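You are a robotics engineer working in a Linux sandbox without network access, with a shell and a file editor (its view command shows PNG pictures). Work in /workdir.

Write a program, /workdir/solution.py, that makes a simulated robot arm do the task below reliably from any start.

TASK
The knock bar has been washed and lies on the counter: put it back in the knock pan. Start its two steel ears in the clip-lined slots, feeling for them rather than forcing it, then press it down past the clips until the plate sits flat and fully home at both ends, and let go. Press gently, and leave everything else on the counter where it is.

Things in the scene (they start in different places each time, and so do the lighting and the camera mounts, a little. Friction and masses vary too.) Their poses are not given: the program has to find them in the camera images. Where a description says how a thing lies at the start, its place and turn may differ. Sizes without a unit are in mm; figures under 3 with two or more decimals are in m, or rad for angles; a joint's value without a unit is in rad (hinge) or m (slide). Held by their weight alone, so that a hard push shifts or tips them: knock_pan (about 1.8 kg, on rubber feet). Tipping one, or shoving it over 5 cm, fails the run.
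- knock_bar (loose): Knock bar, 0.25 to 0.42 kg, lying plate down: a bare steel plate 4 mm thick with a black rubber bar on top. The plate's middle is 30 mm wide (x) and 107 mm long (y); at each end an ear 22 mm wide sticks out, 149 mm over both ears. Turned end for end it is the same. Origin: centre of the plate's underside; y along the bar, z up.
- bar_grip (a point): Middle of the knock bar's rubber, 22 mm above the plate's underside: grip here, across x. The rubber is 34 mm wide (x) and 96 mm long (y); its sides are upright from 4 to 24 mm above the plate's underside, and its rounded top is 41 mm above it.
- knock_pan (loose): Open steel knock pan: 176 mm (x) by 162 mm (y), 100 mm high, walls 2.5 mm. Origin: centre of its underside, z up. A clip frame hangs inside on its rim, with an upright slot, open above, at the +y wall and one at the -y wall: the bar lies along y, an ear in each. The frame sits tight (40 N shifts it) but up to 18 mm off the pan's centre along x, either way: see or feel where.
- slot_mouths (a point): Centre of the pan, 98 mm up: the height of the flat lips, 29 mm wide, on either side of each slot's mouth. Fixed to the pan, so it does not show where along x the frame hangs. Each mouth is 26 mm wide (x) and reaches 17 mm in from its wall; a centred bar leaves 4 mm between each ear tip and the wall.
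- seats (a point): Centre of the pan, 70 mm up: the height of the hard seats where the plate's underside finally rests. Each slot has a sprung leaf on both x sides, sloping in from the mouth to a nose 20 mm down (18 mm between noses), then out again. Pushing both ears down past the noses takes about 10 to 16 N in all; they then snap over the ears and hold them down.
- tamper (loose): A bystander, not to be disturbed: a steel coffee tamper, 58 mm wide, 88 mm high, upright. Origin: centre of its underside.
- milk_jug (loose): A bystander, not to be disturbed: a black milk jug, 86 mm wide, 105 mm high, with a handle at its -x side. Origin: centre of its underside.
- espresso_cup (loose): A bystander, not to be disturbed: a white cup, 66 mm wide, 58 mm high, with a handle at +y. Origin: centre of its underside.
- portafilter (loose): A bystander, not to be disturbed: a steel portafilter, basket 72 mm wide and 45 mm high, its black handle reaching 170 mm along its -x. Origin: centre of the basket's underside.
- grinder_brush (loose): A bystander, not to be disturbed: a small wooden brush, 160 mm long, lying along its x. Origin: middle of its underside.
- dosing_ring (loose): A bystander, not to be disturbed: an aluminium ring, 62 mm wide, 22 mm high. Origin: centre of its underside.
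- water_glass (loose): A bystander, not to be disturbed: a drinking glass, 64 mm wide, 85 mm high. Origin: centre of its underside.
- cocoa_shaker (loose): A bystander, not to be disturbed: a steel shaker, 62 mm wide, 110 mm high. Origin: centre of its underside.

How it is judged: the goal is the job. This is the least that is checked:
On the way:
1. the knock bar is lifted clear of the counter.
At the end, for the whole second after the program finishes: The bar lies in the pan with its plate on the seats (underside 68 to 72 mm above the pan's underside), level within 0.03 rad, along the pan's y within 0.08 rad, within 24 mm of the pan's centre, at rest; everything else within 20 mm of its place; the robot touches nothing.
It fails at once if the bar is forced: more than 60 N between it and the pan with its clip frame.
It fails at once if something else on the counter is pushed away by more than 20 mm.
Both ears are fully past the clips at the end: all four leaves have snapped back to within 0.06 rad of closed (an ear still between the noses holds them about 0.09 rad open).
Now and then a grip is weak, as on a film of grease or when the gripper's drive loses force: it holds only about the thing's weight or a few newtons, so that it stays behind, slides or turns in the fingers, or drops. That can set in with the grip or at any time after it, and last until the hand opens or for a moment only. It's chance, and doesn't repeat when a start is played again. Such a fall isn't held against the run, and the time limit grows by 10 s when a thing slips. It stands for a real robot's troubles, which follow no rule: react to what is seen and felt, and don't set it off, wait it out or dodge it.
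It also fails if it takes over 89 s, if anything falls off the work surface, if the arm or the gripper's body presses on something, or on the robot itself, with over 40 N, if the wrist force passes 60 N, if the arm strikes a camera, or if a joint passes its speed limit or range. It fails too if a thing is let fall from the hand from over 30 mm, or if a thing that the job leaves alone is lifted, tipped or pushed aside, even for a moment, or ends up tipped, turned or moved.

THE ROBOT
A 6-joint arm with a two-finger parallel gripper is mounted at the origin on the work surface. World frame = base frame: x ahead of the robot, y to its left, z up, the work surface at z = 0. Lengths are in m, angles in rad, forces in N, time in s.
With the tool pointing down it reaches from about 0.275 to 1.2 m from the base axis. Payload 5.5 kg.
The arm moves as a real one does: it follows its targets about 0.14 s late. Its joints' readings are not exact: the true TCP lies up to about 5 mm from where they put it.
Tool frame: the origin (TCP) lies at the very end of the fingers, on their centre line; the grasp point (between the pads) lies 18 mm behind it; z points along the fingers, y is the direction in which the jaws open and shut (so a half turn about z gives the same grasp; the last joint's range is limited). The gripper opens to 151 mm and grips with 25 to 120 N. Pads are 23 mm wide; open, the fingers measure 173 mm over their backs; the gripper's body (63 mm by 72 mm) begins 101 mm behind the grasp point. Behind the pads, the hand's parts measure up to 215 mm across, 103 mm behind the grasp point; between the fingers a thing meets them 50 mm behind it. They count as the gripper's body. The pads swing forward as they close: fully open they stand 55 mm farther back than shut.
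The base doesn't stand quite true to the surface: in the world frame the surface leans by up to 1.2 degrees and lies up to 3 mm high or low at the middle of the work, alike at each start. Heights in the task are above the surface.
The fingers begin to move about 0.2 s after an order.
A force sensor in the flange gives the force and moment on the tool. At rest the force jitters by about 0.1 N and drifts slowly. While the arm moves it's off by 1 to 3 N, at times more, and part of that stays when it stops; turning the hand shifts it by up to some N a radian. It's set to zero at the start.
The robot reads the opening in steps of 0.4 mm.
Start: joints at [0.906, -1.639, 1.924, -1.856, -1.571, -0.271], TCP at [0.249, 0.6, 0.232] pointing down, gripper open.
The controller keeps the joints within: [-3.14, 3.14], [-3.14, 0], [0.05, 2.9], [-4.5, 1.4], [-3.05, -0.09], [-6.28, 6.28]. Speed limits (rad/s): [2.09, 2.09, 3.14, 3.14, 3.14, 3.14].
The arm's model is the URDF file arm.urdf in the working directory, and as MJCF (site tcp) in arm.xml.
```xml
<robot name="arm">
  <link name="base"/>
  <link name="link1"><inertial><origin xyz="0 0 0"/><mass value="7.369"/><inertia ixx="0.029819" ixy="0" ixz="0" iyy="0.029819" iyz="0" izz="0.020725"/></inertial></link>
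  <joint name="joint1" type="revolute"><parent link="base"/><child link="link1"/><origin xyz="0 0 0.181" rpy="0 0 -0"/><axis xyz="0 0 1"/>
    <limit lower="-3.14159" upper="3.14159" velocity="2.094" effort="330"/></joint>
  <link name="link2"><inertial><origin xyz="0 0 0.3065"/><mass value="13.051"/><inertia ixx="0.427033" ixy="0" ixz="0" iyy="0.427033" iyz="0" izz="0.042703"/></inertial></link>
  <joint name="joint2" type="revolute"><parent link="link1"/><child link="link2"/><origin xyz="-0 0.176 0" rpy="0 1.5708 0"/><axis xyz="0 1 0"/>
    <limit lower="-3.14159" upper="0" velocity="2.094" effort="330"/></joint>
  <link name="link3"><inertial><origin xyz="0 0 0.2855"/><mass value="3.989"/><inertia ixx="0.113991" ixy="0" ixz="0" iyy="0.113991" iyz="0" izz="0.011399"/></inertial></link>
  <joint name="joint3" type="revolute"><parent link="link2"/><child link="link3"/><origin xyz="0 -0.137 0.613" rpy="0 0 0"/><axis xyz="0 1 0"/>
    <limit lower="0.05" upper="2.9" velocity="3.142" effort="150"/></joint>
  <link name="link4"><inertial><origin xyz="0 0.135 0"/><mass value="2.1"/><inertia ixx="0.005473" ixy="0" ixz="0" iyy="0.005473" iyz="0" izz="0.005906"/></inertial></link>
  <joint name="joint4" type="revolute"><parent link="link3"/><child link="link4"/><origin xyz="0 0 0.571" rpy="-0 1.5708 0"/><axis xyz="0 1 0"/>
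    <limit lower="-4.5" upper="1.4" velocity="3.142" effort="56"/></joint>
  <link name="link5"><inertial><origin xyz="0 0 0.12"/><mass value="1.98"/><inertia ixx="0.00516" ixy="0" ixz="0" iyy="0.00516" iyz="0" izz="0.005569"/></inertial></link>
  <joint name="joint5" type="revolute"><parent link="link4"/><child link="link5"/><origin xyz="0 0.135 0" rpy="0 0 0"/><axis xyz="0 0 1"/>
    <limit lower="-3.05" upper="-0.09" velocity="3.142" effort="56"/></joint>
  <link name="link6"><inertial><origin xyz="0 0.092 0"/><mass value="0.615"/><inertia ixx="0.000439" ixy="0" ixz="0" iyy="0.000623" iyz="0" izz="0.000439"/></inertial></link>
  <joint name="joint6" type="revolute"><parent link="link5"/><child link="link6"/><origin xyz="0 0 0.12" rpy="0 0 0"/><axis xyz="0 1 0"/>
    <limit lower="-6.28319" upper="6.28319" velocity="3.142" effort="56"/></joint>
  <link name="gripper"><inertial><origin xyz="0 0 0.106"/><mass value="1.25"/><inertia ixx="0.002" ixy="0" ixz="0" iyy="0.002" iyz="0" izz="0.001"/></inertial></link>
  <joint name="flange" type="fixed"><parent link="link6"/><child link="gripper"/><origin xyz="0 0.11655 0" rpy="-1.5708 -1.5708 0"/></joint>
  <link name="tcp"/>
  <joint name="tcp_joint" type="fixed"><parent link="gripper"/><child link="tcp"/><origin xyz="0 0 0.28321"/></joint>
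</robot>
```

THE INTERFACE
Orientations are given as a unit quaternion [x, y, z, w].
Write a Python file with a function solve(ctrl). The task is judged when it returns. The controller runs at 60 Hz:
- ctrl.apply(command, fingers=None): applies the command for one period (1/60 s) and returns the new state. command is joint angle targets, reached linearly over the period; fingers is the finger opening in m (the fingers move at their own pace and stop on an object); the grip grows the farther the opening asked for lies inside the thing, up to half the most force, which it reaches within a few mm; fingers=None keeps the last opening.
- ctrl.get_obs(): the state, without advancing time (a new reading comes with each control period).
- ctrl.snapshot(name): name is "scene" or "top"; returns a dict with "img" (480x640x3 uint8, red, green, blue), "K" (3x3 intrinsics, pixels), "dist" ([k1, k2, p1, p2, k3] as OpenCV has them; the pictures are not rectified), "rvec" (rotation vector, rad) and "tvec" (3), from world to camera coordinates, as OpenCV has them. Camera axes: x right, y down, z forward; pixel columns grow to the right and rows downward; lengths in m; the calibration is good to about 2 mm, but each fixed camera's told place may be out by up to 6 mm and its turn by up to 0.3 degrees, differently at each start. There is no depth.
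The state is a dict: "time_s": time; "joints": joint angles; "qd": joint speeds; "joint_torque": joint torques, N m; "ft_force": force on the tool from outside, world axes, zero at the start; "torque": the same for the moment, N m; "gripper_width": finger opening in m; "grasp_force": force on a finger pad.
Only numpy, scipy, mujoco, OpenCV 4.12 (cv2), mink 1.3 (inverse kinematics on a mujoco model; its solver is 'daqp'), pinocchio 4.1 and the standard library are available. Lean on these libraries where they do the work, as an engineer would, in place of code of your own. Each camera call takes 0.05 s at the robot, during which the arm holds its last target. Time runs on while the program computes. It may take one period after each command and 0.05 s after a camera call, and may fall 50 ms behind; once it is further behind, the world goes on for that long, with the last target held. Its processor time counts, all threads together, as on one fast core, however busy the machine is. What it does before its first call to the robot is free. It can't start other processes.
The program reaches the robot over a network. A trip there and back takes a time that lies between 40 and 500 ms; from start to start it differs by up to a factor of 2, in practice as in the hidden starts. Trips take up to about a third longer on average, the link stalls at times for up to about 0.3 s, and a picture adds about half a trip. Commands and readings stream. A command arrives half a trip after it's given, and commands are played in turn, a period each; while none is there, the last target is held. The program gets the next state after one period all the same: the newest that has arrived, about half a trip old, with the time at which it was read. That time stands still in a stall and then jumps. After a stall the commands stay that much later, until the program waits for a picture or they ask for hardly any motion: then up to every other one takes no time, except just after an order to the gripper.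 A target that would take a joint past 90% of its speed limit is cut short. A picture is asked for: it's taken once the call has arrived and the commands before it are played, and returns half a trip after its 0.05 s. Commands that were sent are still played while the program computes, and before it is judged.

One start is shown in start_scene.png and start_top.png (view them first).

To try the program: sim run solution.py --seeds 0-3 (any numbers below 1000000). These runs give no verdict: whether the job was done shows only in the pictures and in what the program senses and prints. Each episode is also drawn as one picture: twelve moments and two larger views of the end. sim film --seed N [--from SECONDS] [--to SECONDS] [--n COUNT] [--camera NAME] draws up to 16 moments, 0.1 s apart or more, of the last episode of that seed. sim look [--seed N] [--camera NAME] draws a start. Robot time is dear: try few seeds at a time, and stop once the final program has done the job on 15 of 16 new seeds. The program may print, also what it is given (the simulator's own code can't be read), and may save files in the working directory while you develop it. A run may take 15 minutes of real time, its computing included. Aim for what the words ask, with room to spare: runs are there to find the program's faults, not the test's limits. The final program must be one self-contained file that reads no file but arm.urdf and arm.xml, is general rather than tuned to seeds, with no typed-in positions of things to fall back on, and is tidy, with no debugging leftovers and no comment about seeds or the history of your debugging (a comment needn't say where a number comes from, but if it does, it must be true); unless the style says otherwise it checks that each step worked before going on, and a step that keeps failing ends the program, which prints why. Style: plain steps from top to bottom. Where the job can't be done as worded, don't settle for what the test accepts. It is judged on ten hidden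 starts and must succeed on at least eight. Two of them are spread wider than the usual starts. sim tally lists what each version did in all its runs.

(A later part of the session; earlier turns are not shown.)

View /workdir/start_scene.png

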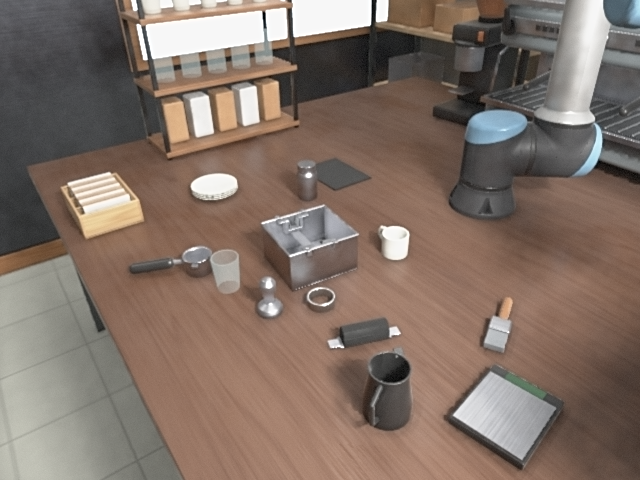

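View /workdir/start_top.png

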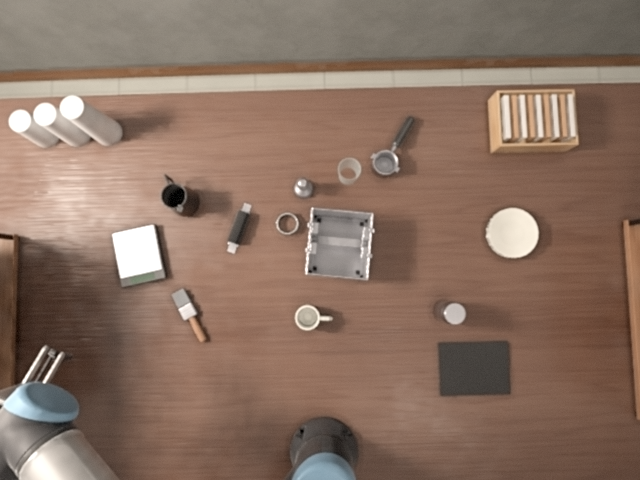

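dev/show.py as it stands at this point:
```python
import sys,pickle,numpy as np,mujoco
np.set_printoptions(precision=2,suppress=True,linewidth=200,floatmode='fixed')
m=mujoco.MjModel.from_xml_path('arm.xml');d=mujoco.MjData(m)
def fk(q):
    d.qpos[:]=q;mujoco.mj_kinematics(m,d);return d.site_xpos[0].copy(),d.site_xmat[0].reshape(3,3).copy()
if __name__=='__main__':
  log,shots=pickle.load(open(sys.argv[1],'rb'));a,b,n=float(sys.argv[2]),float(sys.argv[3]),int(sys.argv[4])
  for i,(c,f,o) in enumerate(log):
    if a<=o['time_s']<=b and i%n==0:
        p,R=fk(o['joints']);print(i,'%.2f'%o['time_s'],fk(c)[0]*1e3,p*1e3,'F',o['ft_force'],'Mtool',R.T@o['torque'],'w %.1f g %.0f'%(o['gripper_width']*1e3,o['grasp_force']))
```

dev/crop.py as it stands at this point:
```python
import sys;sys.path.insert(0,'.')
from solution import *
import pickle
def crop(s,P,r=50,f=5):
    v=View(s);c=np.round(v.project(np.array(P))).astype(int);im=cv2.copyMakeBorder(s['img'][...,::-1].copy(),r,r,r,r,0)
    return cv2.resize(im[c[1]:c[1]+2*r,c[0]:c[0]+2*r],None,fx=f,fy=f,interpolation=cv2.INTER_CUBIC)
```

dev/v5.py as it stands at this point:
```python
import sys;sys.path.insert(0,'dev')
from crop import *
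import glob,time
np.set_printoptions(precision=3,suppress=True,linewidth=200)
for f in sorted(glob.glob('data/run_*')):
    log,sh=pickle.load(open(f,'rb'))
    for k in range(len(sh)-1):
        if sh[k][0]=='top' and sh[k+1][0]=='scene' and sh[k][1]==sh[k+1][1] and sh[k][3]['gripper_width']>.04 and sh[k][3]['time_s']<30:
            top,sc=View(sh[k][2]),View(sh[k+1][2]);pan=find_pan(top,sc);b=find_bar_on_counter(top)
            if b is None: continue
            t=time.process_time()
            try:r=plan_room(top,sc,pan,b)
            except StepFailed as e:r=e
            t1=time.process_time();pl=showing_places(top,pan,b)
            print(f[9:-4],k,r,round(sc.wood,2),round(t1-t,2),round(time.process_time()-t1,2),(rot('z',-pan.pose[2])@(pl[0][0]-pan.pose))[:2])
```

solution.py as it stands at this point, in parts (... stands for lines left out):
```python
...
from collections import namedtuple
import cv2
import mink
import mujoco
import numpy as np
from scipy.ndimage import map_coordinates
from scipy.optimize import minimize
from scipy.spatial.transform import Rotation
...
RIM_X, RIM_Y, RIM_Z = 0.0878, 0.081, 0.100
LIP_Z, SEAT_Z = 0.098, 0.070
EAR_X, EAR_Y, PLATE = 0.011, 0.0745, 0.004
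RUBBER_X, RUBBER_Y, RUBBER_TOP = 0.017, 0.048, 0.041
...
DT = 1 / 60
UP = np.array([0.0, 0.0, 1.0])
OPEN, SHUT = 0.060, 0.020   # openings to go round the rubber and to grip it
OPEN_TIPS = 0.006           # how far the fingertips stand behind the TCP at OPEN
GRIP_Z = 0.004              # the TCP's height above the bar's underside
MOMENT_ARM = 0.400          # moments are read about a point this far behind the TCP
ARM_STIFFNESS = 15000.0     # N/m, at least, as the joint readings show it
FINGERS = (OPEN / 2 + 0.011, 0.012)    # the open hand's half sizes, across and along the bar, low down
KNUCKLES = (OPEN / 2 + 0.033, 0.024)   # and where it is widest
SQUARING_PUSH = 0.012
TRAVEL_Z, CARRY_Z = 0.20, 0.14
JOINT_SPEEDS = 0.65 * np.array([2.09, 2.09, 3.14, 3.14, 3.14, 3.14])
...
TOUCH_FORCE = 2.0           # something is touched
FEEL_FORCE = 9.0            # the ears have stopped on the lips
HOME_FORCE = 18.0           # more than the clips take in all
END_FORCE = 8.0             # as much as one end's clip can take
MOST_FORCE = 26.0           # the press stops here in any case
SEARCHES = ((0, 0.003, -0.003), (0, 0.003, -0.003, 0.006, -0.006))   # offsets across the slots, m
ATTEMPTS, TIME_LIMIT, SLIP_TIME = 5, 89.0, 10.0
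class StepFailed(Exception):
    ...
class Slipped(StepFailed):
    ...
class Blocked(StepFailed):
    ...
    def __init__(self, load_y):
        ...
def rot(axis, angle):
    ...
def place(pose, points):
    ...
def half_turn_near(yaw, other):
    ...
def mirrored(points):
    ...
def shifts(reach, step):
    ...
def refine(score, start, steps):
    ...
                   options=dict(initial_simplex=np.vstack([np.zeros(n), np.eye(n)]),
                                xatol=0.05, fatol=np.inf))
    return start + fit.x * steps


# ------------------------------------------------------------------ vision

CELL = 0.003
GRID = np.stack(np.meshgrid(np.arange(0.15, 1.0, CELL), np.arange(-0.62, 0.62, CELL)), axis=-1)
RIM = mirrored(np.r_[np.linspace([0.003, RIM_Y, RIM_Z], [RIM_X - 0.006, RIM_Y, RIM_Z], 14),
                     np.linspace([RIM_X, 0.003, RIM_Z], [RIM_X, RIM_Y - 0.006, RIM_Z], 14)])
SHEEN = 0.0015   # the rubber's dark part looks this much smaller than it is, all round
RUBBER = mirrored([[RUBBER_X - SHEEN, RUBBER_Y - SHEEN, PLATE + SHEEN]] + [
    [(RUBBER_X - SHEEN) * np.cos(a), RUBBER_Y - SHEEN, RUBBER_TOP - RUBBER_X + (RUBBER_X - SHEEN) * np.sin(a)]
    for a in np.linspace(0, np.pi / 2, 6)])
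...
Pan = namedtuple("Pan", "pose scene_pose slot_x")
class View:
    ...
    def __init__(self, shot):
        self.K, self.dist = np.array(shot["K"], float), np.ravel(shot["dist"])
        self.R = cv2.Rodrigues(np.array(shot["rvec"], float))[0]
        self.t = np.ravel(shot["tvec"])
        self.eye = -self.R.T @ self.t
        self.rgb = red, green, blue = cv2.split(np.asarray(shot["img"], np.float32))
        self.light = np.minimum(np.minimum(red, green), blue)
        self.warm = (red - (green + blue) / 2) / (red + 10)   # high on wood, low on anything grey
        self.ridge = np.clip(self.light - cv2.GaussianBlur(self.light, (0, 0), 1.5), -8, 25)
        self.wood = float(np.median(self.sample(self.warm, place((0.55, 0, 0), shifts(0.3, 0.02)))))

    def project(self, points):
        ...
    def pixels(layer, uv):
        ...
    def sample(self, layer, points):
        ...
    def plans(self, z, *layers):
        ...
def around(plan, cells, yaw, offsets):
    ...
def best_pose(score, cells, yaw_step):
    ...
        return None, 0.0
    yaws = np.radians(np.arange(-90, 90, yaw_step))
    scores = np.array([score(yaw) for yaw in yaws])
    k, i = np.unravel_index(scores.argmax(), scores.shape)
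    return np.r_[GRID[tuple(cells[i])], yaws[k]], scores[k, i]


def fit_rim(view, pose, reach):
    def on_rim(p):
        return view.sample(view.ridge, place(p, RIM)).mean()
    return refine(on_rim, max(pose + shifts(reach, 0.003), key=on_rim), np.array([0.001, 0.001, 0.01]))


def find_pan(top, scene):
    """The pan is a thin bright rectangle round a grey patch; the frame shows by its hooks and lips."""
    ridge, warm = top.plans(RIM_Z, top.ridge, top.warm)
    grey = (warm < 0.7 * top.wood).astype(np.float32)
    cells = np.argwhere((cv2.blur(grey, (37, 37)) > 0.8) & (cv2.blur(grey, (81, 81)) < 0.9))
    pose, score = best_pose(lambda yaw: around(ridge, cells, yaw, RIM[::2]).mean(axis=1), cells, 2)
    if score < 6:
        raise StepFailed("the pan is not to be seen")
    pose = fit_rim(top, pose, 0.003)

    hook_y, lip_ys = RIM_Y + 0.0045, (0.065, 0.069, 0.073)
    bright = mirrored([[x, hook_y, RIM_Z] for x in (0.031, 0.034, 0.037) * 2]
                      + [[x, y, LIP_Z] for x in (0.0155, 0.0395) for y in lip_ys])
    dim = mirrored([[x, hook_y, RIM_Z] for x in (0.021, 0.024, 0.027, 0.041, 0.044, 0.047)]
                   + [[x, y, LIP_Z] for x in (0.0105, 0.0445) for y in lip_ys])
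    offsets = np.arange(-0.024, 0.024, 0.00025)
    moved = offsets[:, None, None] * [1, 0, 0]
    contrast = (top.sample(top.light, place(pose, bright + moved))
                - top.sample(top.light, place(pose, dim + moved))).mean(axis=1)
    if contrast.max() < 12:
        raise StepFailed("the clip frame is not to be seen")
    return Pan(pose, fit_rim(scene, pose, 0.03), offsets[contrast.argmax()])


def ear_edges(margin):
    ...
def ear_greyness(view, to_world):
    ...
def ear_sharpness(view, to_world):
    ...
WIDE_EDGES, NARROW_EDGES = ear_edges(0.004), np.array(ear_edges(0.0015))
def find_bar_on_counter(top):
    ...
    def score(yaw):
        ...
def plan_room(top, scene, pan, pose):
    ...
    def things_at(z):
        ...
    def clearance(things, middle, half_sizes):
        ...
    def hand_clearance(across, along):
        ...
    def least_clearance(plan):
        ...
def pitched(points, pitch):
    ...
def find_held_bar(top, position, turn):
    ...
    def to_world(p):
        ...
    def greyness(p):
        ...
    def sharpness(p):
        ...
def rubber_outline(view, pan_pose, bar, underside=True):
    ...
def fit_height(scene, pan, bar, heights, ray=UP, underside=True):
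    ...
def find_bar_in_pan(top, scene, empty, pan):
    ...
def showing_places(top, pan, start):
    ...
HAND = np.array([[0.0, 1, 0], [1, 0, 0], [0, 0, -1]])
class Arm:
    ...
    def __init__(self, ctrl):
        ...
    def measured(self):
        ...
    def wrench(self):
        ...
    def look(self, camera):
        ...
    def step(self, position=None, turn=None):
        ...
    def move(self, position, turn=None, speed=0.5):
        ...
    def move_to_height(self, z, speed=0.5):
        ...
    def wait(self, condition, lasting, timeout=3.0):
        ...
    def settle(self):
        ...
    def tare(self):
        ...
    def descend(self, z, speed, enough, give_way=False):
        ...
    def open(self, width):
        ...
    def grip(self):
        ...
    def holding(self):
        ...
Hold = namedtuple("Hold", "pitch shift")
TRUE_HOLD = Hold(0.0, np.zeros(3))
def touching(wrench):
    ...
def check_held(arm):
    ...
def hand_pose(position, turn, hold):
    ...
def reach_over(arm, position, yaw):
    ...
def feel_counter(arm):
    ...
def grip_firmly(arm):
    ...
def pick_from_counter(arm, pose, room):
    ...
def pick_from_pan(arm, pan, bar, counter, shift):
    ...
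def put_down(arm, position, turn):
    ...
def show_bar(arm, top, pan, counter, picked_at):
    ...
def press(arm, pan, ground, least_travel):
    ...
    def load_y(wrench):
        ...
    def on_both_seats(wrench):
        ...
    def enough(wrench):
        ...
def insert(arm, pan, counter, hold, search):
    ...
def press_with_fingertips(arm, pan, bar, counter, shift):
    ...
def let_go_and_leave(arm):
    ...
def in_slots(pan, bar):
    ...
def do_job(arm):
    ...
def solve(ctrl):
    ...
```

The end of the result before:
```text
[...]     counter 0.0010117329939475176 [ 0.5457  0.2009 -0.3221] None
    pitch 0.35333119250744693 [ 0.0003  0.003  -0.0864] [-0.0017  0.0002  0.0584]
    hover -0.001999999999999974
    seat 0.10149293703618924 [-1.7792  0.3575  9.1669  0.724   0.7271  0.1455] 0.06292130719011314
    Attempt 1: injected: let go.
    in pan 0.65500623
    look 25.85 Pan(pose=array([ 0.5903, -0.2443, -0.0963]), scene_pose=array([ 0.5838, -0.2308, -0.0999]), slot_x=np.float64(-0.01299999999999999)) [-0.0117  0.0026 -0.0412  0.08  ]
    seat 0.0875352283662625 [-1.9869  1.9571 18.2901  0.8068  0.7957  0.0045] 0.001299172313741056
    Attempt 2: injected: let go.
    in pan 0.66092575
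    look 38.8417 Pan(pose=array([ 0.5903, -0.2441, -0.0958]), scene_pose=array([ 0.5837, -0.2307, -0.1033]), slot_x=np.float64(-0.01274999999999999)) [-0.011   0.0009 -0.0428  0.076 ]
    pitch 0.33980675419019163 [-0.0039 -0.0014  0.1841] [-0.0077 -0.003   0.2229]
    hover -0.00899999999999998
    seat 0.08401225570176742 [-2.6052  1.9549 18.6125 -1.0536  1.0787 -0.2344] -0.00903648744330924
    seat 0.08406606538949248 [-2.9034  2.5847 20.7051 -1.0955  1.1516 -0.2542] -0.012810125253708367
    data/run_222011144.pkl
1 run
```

```bash
cd /workdir; python3 dev/show.py data/run_221758459.pkl 30.5 33 4; python3 dev/show.py data/run_222011144.pkl 42 89 45; python3 - <<'E'
import sys;sys.path.insert(0,'dev')
from crop import *
log,sh=pickle.load(open('data/run_222011144.pkl','rb'));print([(s[0],round(s[3]['time_s'],1)) for s in sh])
a=[crop(s[2],[.59,-.244,.1],r=45,f=5) for s in [sh[1]]+sh[4:6]+sh[9:10]]
log,sh=pickle.load(open('data/run_221758459.pkl','rb'))
b=[crop(s[2],[.41,-.151,.1],r=45,f=5) for s in sh[2:6]]
cv2.imwrite('/tmp/z.png',np.vstack([np.hstack(a),np.hstack(b)]))
E
```

View /tmp/z.png

```text
1664 30.51 [ 381.17 -150.35  200.24] [360.53 -29.12 205.38] F [-1.32  0.80 -0.04] Mtool [0.07 0.34 0.00] w 60.1 g 0
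1668 30.57 [ 381.97 -154.90  200.04] [363.76 -47.09 204.69] F [ 0.63  0.70 -0.57] Mtool [ 0.01  0.12 -0.01] w 60.1 g 0
1672 30.60 [ 382.15 -155.93  200.00] [365.10 -54.50 204.40] F [0.81 1.02 0.91] Mtool [-0.00  0.06  0.01] w 60.1 g 0
1676 30.67 [ 382.15 -155.93  199.85] [368.67 -74.54 203.58] F [-1.16 -0.94 -0.24] Mtool [-0.02 -0.10  0.00] w 60.1 g 0
1680 30.77 [ 382.15 -155.93  198.70] [ 373.45 -102.54  202.40] F [-1.12 -1.11 -0.89] Mtool [-0.02 -0.19  0.00] w 60.1 g 0
1684 30.83 [ 382.15 -155.93  196.52] [ 376.10 -118.52  201.69] F [ 0.86 -1.23 -0.58] Mtool [-0.02 -0.22  0.00] w 60.1 g 0
1688 30.87 [ 382.15 -155.93  193.39] [ 377.25 -125.53  201.38] F [ 1.33 -1.32 -1.24] Mtool [-0.00 -0.22  0.01] w 60.1 g 0
1692 30.97 [ 382.15 -155.93  189.45] [ 379.95 -142.17  200.62] F [ 1.05 -1.19 -0.43] Mtool [-0.02 -0.26  0.01] w 60.1 g 0
1696 31.04 [ 382.15 -155.93  184.78] [ 381.19 -149.93  200.25] F [ 0.15 -1.11  0.22] Mtool [-0.01 -0.27  0.00] w 60.1 g 0
1700 31.11 [ 382.15 -155.93  179.52] [ 381.74 -153.45  200.04] F [ 0.29 -0.45 -0.09] Mtool [-0.01 -0.16 -0.01] w 60.1 g 0
1704 31.17 [ 382.15 -155.93  173.75] [ 381.98 -154.87  199.66] F [ 0.27 -0.41  0.44] Mtool [-0.01 -0.10 -0.00] w 60.1 g 0
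1708 31.23 [ 382.15 -155.93  167.60] [ 382.12 -155.52  198.77] F [ 0.25 -0.67  0.73] Mtool [-0.00 -0.05 -0.01] w 60.1 g 0
1712 31.29 [ 382.15 -155.93  161.17] [ 382.18 -155.83  196.94] F [-0.23 -0.47  1.14] Mtool [ 0.00 -0.04 -0.00] w 60.1 g 0
1716 31.36 [ 382.15 -155.93  154.56] [ 382.21 -155.95  194.21] F [ 0.08 -0.64  0.18] Mtool [ 0.01 -0.03 -0.01] w 60.1 g 0
1720 31.42 [ 382.15 -155.93  147.90] [ 382.22 -155.99  191.13] F [-0.75 -0.12  1.02] Mtool [ 0.01 -0.02 -0.01] w 60.1 g 0
1724 31.49 [ 382.15 -155.93  141.29] [ 382.23 -156.01  186.32] F [ 0.02 -0.22  1.09] Mtool [0.00 0.00 0.01] w 60.1 g 0
1728 31.56 [ 382.15 -155.93  134.83] [ 382.23 -156.01  181.35] F [0.09 0.20 0.37] Mtool [-0.00 -0.01 -0.00] w 60.1 g 0
1732 31.62 [ 382.15 -155.93  128.64] [ 382.24 -156.02  175.84] F [-0.12  0.03  0.59] Mtool [ 0.00 -0.02 -0.01] w 60.1 g 0
1736 31.70 [ 382.15 -155.93  122.83] [ 382.23 -156.01  169.12] F [ 0.44 -0.27 -0.09] Mtool [ 0.01 -0.02 -0.00] w 60.1 g 0
1740 31.77 [ 382.15 -155.93  117.50] [ 382.19 -155.96  162.75] F [ 0.98  0.17 -0.39] Mtool [ 0.01 -0.01 -0.00] w 60.1 g 0
1744 31.83 [ 382.15 -155.93  112.77] [ 382.21 -155.99  156.30] F [ 1.02 -0.47 -0.31] Mtool [-0.00 -0.02  0.00] w 60.1 g 0
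1748 31.90 [ 382.15 -155.93  108.74] [ 382.21 -156.00  149.73] F [ 0.78 -0.28 -0.33] Mtool [ 0.01 -0.02 -0.01] w 60.1 g 0
1752 31.95 [ 382.15 -155.93  105.52] [ 382.21 -155.99  144.80] F [ 1.05 -0.11  0.08] Mtool [ 0.01 -0.02 -0.01] w 60.1 g 0
1756 32.03 [ 382.15 -155.93  103.22] [ 382.20 -155.98  136.72] F [ 0.13 -0.00  0.30] Mtool [-0.01 -0.03 -0.02] w 60.1 g 0
2295 42.57 [ 577.38 -222.67  200.51] [514.89 -62.74 206.92] F [ 0.73 -0.99 -0.06] Mtool [-0.07 -0.09  0.01] w 60.1 g 0
2340 43.32 [ 582.71 -236.06  178.55] [ 581.79 -233.77  200.04] F [ 0.83 -0.17 -0.34] Mtool [-0.08 -0.14 -0.00] w 60.1 g 0
2385 44.05 [ 582.71 -236.06  108.07] [ 582.79 -236.11  161.05] F [-0.11  0.62 -0.29] Mtool [-0.01 -0.01  0.00] w 60.1 g 0
2430 44.82 [ 582.71 -236.06   81.01] [ 582.68 -236.04   92.47] F [ 1.40  1.42 -0.09] Mtool [-0.01 -0.02 -0.00] w 60.1 g 0
2475 45.57 [ 582.71 -236.06   81.01] [ 582.71 -236.07   81.01] F [0.77 0.54 0.11] Mtool [ 0.00 -0.01  0.00] w 60.1 g 0
2520 46.30 [ 582.71 -236.06   82.49] [ 582.49 -236.31   81.38] F [-9.03  1.43 12.52] Mtool [ 3.57 -0.03 -0.77] w 32.5 g 59
2565 47.04 [ 582.71 -236.06   98.77] [ 581.68 -235.10   87.28] F [  0.63   1.28 -13.27] Mtool [-0.10  1.01  0.00] w 32.1 g 61
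2610 47.81 [ 582.71 -236.06  145.01] [ 582.24 -235.70  105.93] F [ 0.56  0.10 -5.08] Mtool [-0.02  0.00  0.00] w 32.1 g 63
2655 48.56 [541.26 -70.55 144.67] [ 569.41 -182.44  144.92] F [ 2.65  0.74 -4.01] Mtool [ 0.38 -0.20 -0.01] w 32.1 g 63
2700 49.28 [533.03 -37.67 144.60] [532.86 -38.47 144.05] F [ 1.87  0.18 -2.40] Mtool [ 1.94  0.06 -0.01] w 32.1 g 63
2745 50.50 [ 560.63 -146.20  138.60] [534.18 -43.96 143.58] F [ 0.75  2.21 -2.12] Mtool [ 2.05  0.29 -0.01] w 32.1 g 63
2790 51.27 [ 585.06 -242.28  133.28] [ 579.56 -221.00  134.28] F [ 1.43 -1.49 -3.69] Mtool [ 0.00  0.61 -0.01] w 32.1 g 63
2835 52.45 [ 585.06 -242.28  118.28] [ 584.83 -242.10  132.95] F [ 0.48  0.32 -2.33] Mtool [-0.02  0.94 -0.00] w 32.1 g 63
2880 53.19 [ 585.06 -242.28  118.28] [ 584.83 -242.09  117.97] F [ 0.31  0.38 -2.28] Mtool [-0.01  0.93 -0.00] w 32.1 g 63
2925 53.92 [ 585.06 -242.28  115.55] [ 584.82 -242.10  116.83] F [ 0.09  0.12 -2.14] Mtool [-0.01  0.94  0.01] w 32.1 g 63
2970 54.70 [ 585.06 -242.28  112.75] [ 584.83 -242.09  114.00] F [ 0.21  0.06 -2.14] Mtool [-0.02  0.94  0.00] w 32.1 g 63
3015 55.46 [ 585.06 -242.28  109.82] [ 584.83 -242.09  111.00] F [ 0.48  0.22 -2.59] Mtool [-0.03  0.93 -0.01] w 32.1 g 63
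3060 56.21 [ 585.06 -242.28  106.95] [ 584.82 -242.09  108.16] F [ 0.38  0.18 -2.05] Mtool [-0.01  0.93 -0.00] w 32.1 g 63
3105 56.96 [ 585.06 -242.28  104.08] [ 584.83 -242.09  105.36] F [ 0.52 -0.10 -2.13] Mtool [-0.01  0.94 -0.00] w 32.1 g 63
3150 57.71 [ 585.06 -242.28  101.35] [ 584.82 -242.09  102.40] F [ 0.55 -0.11 -2.07] Mtool [-0.02  0.93 -0.00] w 32.1 g 63
3195 58.45 [ 585.06 -242.28   98.55] [ 584.83 -242.09   99.64] F [ 0.46  0.02 -2.52] Mtool [-0.01  0.92 -0.01] w 32.1 g 63
3240 59.21 [ 585.06 -242.28   95.68] [ 584.82 -242.09   96.91] F [ 0.27  0.07 -2.19] Mtool [-0.02  0.94 -0.01] w 32.1 g 63
3285 59.96 [ 585.06 -242.28   93.08] [ 585.51 -242.68   95.12] F [-1.34  1.64 10.51] Mtool [0.64 0.01 0.01] w 32.1 g 65
3330 60.68 [ 588.05 -242.57  118.28] [ 584.60 -241.96  101.27] F [ 0.36 -0.67 -3.47] Mtool [-0.00  0.99 -0.02] w 32.1 g 63
3375 61.45 [ 588.05 -242.57  118.08] [ 587.81 -242.38  117.95] F [ 0.24 -0.35 -2.93] Mtool [-0.03  0.94  0.00] w 32.1 g 63
3420 62.17 [ 588.05 -242.57  115.35] [ 587.81 -242.38  116.59] F [ 0.43 -0.47 -2.57] Mtool [-0.02  0.94 -0.00] w 32.1 g 63
3465 62.92 [ 588.05 -242.57  112.62] [ 587.82 -242.38  113.86] F [ 0.70  0.02 -1.97] Mtool [-0.01  0.94  0.00] w 32.1 g 63
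3510 63.70 [ 588.05 -242.57  109.82] [ 587.82 -242.38  110.90] F [ 0.68  0.02 -2.33] Mtool [-0.02  0.93 -0.01] w 32.1 g 63
3555 64.45 [ 588.05 -242.57  107.62] [ 587.81 -242.38  108.88] F [ 0.57 -0.00 -2.16] Mtool [-0.03  0.94  0.00] w 32.1 g 63
3600 65.18 [ 588.05 -242.57  104.75] [ 587.81 -242.38  106.08] F [ 0.23  0.09 -2.64] Mtool [-0.02  0.94 -0.00] w 32.1 g 63
3645 65.95 [ 588.05 -242.57  102.02] [ 587.81 -242.38  103.25] F [ 0.29  0.13 -2.20] Mtool [-0.02  0.93 -0.01] w 32.1 g 63
3690 66.67 [ 588.05 -242.57   99.15] [ 587.81 -242.38  100.43] F [ 0.29  0.52 -2.09] Mtool [-0.01  0.94 -0.00] w 32.1 g 63
3735 67.46 [ 588.05 -242.57   96.28] [ 587.81 -242.38   97.57] F [ 0.63 -0.29 -2.14] Mtool [-0.02  0.94 -0.00] w 32.1 g 63
3780 68.17 [ 588.05 -242.57   93.75] [ 588.13 -242.70   95.31] F [-0.43  0.95  4.68] Mtool [0.28 0.22 0.00] w 32.1 g 64
3825 68.96 [ 587.96 -242.48  112.69] [ 589.42 -243.65   94.84] F [-3.91  3.35 26.01] Mtool [ 1.54 -0.59  0.01] w 32.1 g 67
3870 69.68 [ 582.08 -241.99  118.28] [ 582.52 -241.86  117.90] F [-0.13  0.53 -2.51] Mtool [ 0.04  0.95 -0.00] w 32.1 g 63
3915 70.44 [ 582.08 -241.99  116.55] [ 581.85 -241.81  117.74] F [ 0.78 -0.02 -2.67] Mtool [-0.03  0.93 -0.01] w 32.1 g 63
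3960 71.21 [ 582.08 -241.99  113.68] [ 581.85 -241.81  114.98] F [ 0.79  0.01 -2.43] Mtool [-0.01  0.93 -0.01] w 32.1 g 63
4005 71.96 [ 582.08 -241.99  110.95] [ 581.85 -241.81  112.14] F [ 0.61 -0.28 -2.39] Mtool [-0.02  0.95 -0.00] w 32.1 g 63
4050 72.68 [ 582.08 -241.99  108.22] [ 581.84 -241.81  109.47] F [ 0.59  0.10 -1.85] Mtool [-0.02  0.94  0.00] w 32.1 g 63
4095 73.45 [ 582.08 -241.99  105.48] [ 581.84 -241.81  106.56] F [ 0.27 -0.04 -2.21] Mtool [-0.02  0.93 -0.00] w 32.1 g 63
4140 74.18 [ 582.08 -241.99  102.62] [ 581.84 -241.80  103.87] F [ 0.36 -0.04 -2.20] Mtool [-0.02  0.92 -0.02] w 32.1 g 63
4185 74.95 [ 582.08 -241.99   99.68] [ 581.84 -241.80  100.90] F [-0.06 -0.07 -2.17] Mtool [-0.02  0.93 -0.00] w 32.1 g 63
4230 75.69 [ 582.08 -241.99   96.88] [ 581.84 -241.81   98.17] F [ 0.65 -0.00 -2.27] Mtool [-0.01  0.93 -0.01] w 32.1 g 63
4275 76.44 [ 582.07 -242.00   94.15] [ 582.01 -242.09   95.60] F [ 0.12 -1.05  0.66] Mtool [0.08 0.18 0.01] w 32.1 g 63
4320 77.21 [ 581.86 -241.87   91.68] [ 582.36 -242.40   93.66] F [-3.49  2.17 11.09] Mtool [ 1.35 -0.24 -0.33] w 32.1 g 65
4365 77.96 [ 581.39 -241.60   90.16] [ 582.15 -242.35   91.67] F [-4.13  2.27 15.30] Mtool [ 1.66 -0.64 -0.52] w 32.1 g 66
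4410 78.70 [ 580.86 -241.29   89.50] [ 581.92 -242.21   91.06] F [-2.29  1.96 14.63] Mtool [ 0.92 -0.83 -0.46] w 32.1 g 66
4455 79.46 [ 580.69 -241.20   89.14] [ 581.60 -242.05   90.57] F [-0.66  0.32 12.72] Mtool [ 0.30 -1.06 -0.34] w 32.1 g 65
4500 80.20 [ 580.60 -241.16   88.84] [ 581.57 -242.06   90.36] F [-0.83  0.78 13.98] Mtool [ 0.41 -1.09 -0.38] w 32.1 g 65
4545 80.93 [ 580.48 -241.10   88.57] [ 581.41 -241.95   89.99] F [-0.34  0.39 12.64] Mtool [ 0.22 -1.02 -0.35] w 32.1 g 65
4590 81.69 [ 580.47 -241.11   87.79] [ 580.27 -241.04   88.22] F [ 0.60 -1.28 -1.69] Mtool [-0.02  0.51  0.00] w 32.1 g 63
4635 82.46 [ 580.47 -241.13   86.62] [ 580.23 -241.04   87.00] F [ 0.15 -1.07 -2.18] Mtool [0.13 0.54 0.03] w 32.1 g 63
4680 83.20 [ 580.44 -241.15   85.39] [ 580.16 -241.05   85.79] F [-0.49 -0.48 -1.34] Mtool [0.39 0.58 0.12] w 32.1 g 63
4725 83.94 [ 580.39 -241.16   84.07] [ 580.17 -241.08   84.60] F [-0.83 -0.13 -0.29] Mtool [0.55 0.69 0.32] w 32.1 g 63
4770 84.70 [ 580.20 -241.13   82.99] [ 580.10 -241.16   83.42] F [-1.96  0.46  2.46] Mtool [1.15 0.70 0.43] w 32.1 g 63
4815 85.45 [ 579.94 -241.08   81.70] [ 579.91 -241.14   82.41] F [-1.85  0.28  3.20] Mtool [1.04 0.65 0.44] w 32.1 g 64
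4860 86.20 [ 579.72 -241.03   80.41] [ 579.70 -241.12   81.13] F [-1.97  0.70  3.08] Mtool [1.00 0.62 0.49] w 32.1 g 64
4905 86.96 [ 579.50 -240.99   79.09] [ 579.53 -241.08   79.84] F [-1.86  0.16  3.18] Mtool [0.82 0.60 0.51] w 32.1 g 64
4950 87.69 [ 579.34 -240.96   78.01] [ 579.43 -241.08   78.77] F [-0.61  0.31  3.51] Mtool [0.52 0.62 0.48] w 32.1 g 64
4995 88.45 [ 579.29 -240.94   76.99] [ 579.44 -241.10   77.77] F [-0.24  0.48  3.49] Mtool [0.31 0.54 0.40] w 32.1 g 64
[('top', 0.3), ('scene', 0.8), ('top', 15.4), ('scene', 17.8), ('top', 26.3), ('scene', 26.8), ('top', 39.3), ('scene', 39.9), ('top', 49.9), ('scene', 52.2)]
```

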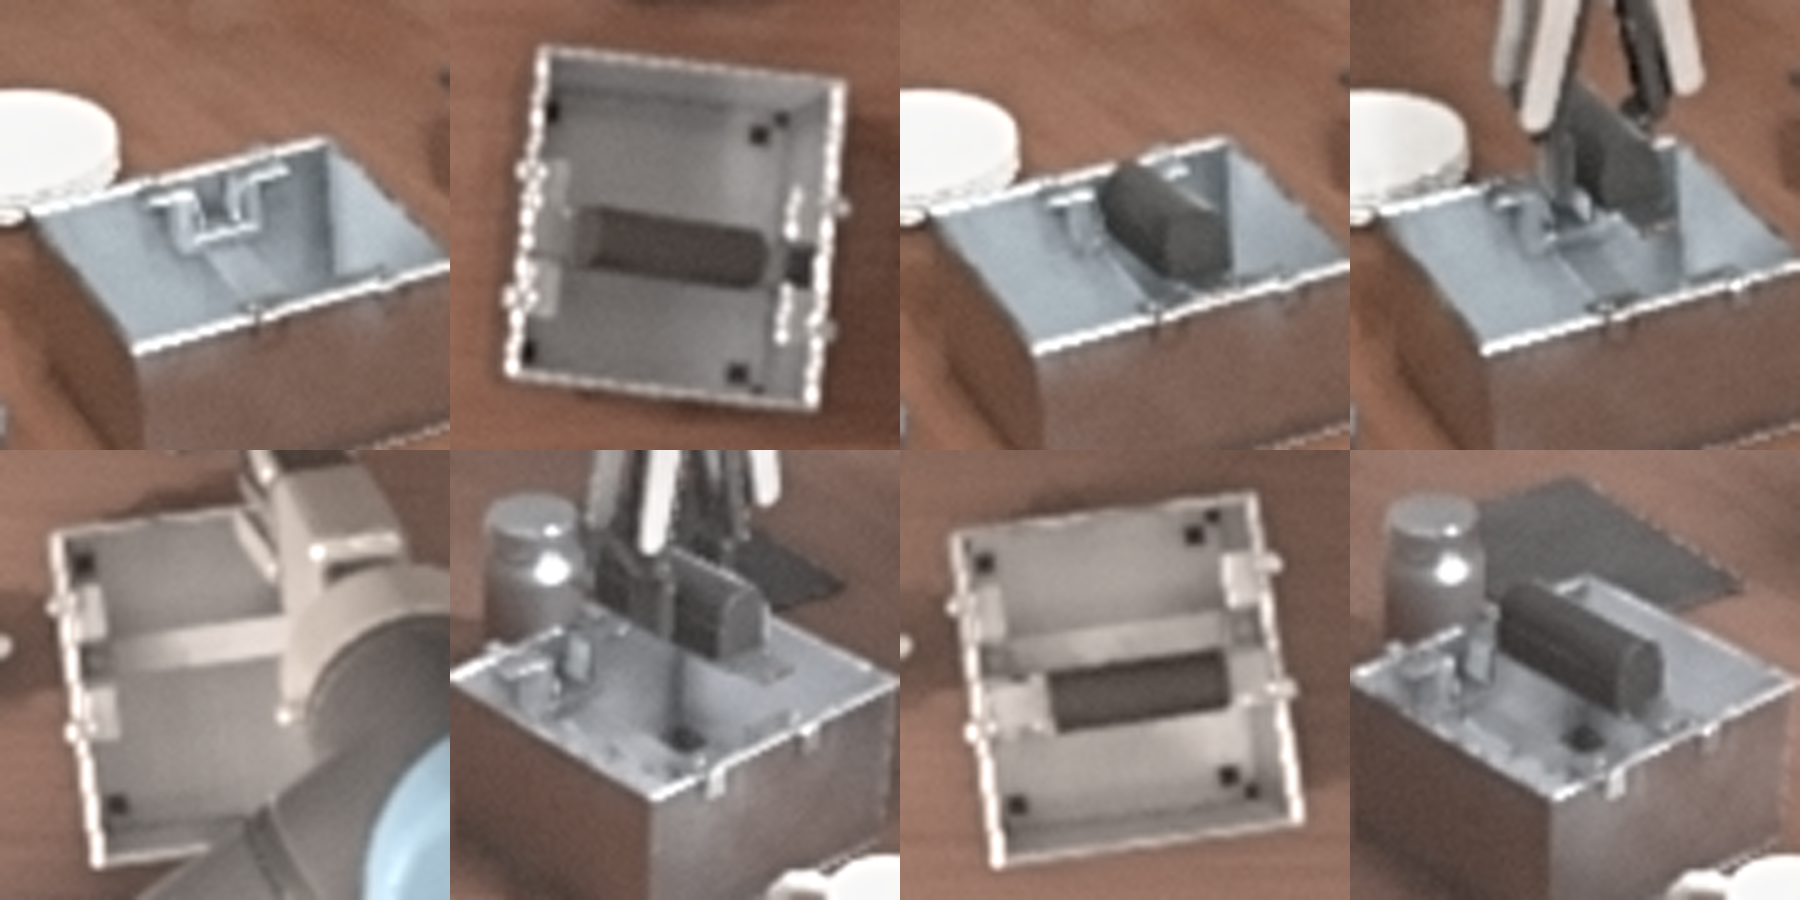

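```bash
cd /workdir; python3 - <<'E'
s=open('solution.py').read()
def rep(a,b):
    global s
    assert s.count(a)==1,(s.count(a),a)
    s=s.replace(a,b)
i,j=s.index('def fit_rim'),s.index('def find_pan')
s=s[:i]+'''def fit_rim(view, pose, reach, step_weight):
    """The pose, within reach, at which the rim lies on bright lines and, by step_weight, on steps of colour."""
    def on_rim(p):
        points = place(p, RIM)
        return view.sample(view.ridge, points).mean() + step_weight * view.sample(view.step, points).mean()
    return refine(on_rim, max(pose + shifts(reach, 0.003), key=on_rim), np.array([0.001, 0.001, 0.01]))


'''+s[j:]
rep("fit_rim(top, pose, 0.003)","fit_rim(top, pose, 0.003, 0)")
rep("fit_rim(scene, pose, 0.03)","fit_rim(scene, pose, 0.03, SW[0])")
rep("        self.wood = ","        self.step = np.minimum(cv2.magnitude(*(cv2.Sobel(self.warm, -1, *d) / 8 for d in ((1, 0), (0, 1)))), 0.04)\n        self.wood = ")
rep("CELL = 0.003","SW=[0]\nCELL = 0.003")
open('solution.py','w').write(s)
E
cat > dev/v7.py <<'E'
import sys;sys.path.insert(0,'dev')
from crop import *
import glob,solution
np.set_printoptions(precision=1,suppress=True,linewidth=200,sign=' ')
seen=set();ims=[]
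for f in sorted(glob.glob('data/run_*')):
    log,sh=pickle.load(open(f,'rb'))
    ks=[k for k in range(len(sh)-1) if sh[k][0]=='top' and sh[k+1][0]=='scene' and sh[k][1]==sh[k+1][1] and sh[k][3]['gripper_width']>.04 or k==0]
    key=tuple(sh[0][2]['tvec'])
    if key in seen or len(ks)<2: continue
    seen.add(key);out=[]
    for w in (0,300):
        solution.SW[0]=w;r=[]
        for k in (0,ks[-1]):
            sc=View(sh[k+1][2]);p=find_pan(View(sh[k][2]),sc);r.append((p.scene_pose-p.pose)[:2]*1e3)
        out+=[r[0],r[1]-r[0]]
    print(len(ims),f[9:-4],*out)
    im=crop(sh[k+1][2],[*p.pose[:2],.1],r=65,f=2);c=np.round(sc.project(np.r_[p.pose[:2],.1]))
    for u in sc.project(place(p.scene_pose,RIM[::2])): cv2.circle(im,tuple(((u-c+65.5)*2).astype(int).tolist()),0,(0,0,255))
    ims.append(im)
ims+=[0*ims[0]]*(-len(ims)%7)
cv2.imwrite('/tmp/z.png',np.vstack([np.hstack(ims[i:i+7]) for i in range(0,len(ims),7)]))
E
python3 dev/v7.py
```

View /tmp/z.png

```text
0 215764138 [ 2.4  8. ] [ 0.3 -0.4] [ 2.7  8.2] [ 0.2 -0.4]
1 215772304 [15.  -0.3] [ 0.  -0.1] [15.  -0.3] [ 0.1 -0.1]
2 215780161 [-2.3 18.8] [ 0.2 -0.1] [-2.2 18.9] [ 0.1 -0.1]
3 215807057 [ 2.5 -1.9] [-1.6  1.1] [ 2.8 -2.1] [-1.   0.7]
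4 216431713 [-1.2  8.7] [ 0.2 -0.1] [-1.1  8.8] [ 0.2 -0.2]
5 216432794 [ 6.6  3.9] [ 0.1 -0.2] [ 6.9  2.8] [ 0.   0.8]
6 216436766 [ 2.7 -2.3] [-0.2  0.2] [ 2.7 -2.3] [ 0.   0.1]
7 216575201 [ 5.7 -0.4] [-0.2 -0.1] [ 5.6 -0.5] [-0.1 -0.1]
8 216586015 [ 0.9  7.2] [ 0.2  0.4] [ 1.  7.] [-0.1  0.1]
9 216630058 [ 3.8  2.9] [-0.2  0.6] [ 4.3  2.8] [-0.2  0.6]
10 216648250 [-7.8  4.8] [-0.1 -0.1] [-7.5  5. ] [-0.1 -0.1]
11 216676621 [ 2.5  2.7] [-0. -0.] [ 2.5  2.6] [-0.  -0.1]
12 216686084 [-6.5  0.9] [ 0.1  0.1] [-6.4  0.9] [ 0.1  0. ]
13 216761574 [ 9.5  4.8] [-0.1  0.3] [ 9.6  4.9] [-0.2  0.2]
14 216785613 [ 1.5  8.3] [-0.2 -0. ] [ 1.3  8.1] [-0.4  0. ]
15 217946617 [ 2.   4.5] [-0. -0.] [ 2.1  4.4] [-0.  -0.2]
16 218458319 [  1.3 -11.4] [-0. -0.] [  1.4 -11.4] [-0. -0.]
17 218924887 [-2.7  9.9] [ 0.  -0.1] [-2.6  9.2] [ 0.1 -0.2]
18 219017746 [-6.6 -5.6] [ 0.   0.6] [-6.5 -5.3] [-0.2  0.3]
19 219018317 [-2.6 11.7] [-0.3 -0.5] [-2.7 11.4] [-0.3 -0.2]
20 219077239 [ 2.4  4.5] [ 0.7  0. ] [ 2.4  4.5] [ 0.5  0. ]
21 219139445 [ 14.3  12.1] [-0.1 -0.1] [ 14.5  12. ] [-0.1 -0.1]
22 219169450 [ 7.8 -1.2] [ 0.6  0. ] [ 7.9 -1.2] [ 0.5  0.1]
23 219621799 [ 5.9  1.4] [-0.   0.2] [ 5.1 -1.5] [ 0.2 -0.2]
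24 219638349 [  3.9  12.5] [ 0.1  0.3] [  3.7  10.3] [ 0.2  0.4]
25 219645577 [ 3.5  8.8] [ 0.3 -0. ] [ 3.7  8.7] [ 0.1 -0. ]
26 220299845 [ 3.1  4.2] [-0.3  0.1] [ 3.1  4.4] [-0.2  0.2]
27 220522600 [-8.7 -4.3] [-0.  -0.1] [-8.6 -4.1] [-0.  -0.1]
28 220748139 [ -4.8 -11.2] [-0.2  0.4] [ -4.7 -11.6] [-0.2 -0.9]
29 220973467 [ 3.3  0.9] [-0.3  0. ] [ 3.6  1.3] [ 0.1 -0.2]
30 220989076 [-1.7  2.5] [-0.2  0.2] [-1.6  2.4] [-0.2  0.3]
31 221343792 [ 0.4 -6.3] [ 0.2  0.2] [ 0.4 -6.2] [ 0.4  0.2]
32 222011144 [  4.8  12.3] [-11.3   1.2] [  3.7  12.4] [-9.6  1.3]
```

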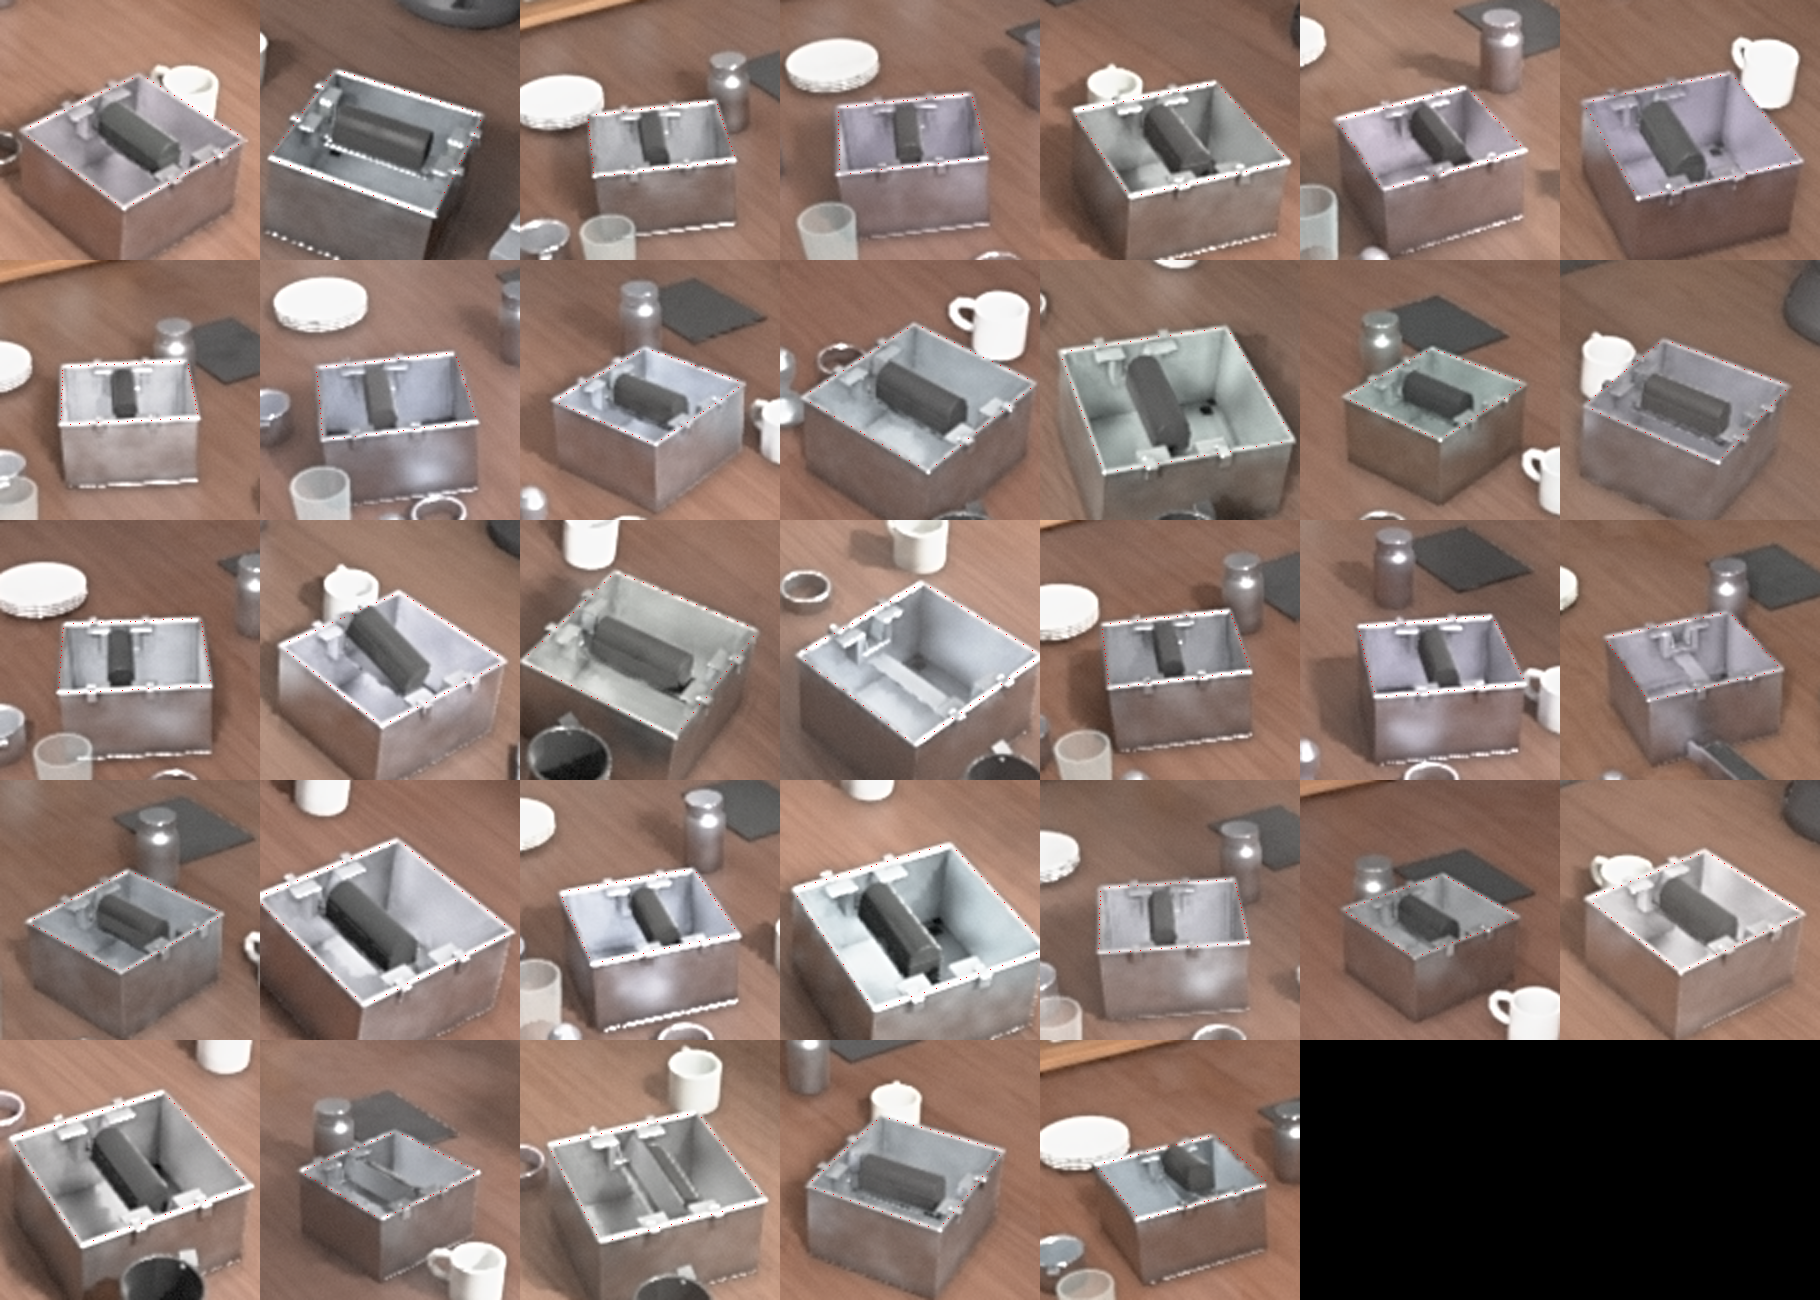

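```bash
cd /workdir; python3 - <<'E'
import sys;sys.path.insert(0,'dev')
from crop import *
import solution
log,sh=pickle.load(open('data/run_222011144.pkl','rb'));ims=[]
for k in (0,6):
    solution.SW[0]=300
    sc=View(sh[k+1][2]);p=find_pan(View(sh[k][2]),sc)
    im=crop(sh[k+1][2],[.59,-.244,.1],r=60,f=7);c=np.round(sc.project(np.r_[.59,-.244,.1]))
    for u in sc.project(place(p.scene_pose,RIM)): cv2.circle(im,tuple(((u-c+60.5)*7).astype(int).tolist()),1,(0,0,255))
    ims.append(im)
    for l,w in((sc.ridge,1),(sc.step,300)):
        print([round(w*sc.sample(l,place(np.r_[.5895,-.2312,-.1],RIM+[x,0,0])).mean(),1) for x in np.arange(-.012,.013,.002)])
cv2.imwrite('/tmp/z.png',np.hstack(ims))
E
```

View /tmp/z.png

```text
[np.float64(10.5), np.float64(11.1), np.float64(12.4), np.float64(13.5), np.float64(12.6), np.float64(10.5), np.float64(9.9), np.float64(11.1), np.float64(12.9), np.float64(13.4), np.float64(12.9), np.float64(12.2), np.float64(11.7)]
[np.float64(6.9), np.float64(8.0), np.float64(9.1), np.float64(10.0), np.float64(10.5), np.float64(10.6), np.float64(10.6), np.float64(10.6), np.float64(10.5), np.float64(10.1), np.float64(8.9), np.float64(7.6), np.float64(6.7)]
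[np.float64(10.5), np.float64(11.1), np.float64(12.5), np.float64(13.6), np.float64(12.8), np.float64(10.9), np.float64(10.0), np.float64(10.9), np.float64(12.4), np.float64(12.7), np.float64(12.6), np.float64(12.2), np.float64(11.7)]
[np.float64(6.8), np.float64(7.9), np.float64(9.0), np.float64(9.8), np.float64(10.4), np.float64(10.5), np.float64(10.5), np.float64(10.5), np.float64(10.4), np.float64(10.0), np.float64(8.9), np.float64(7.6), np.float64(6.8)]
```

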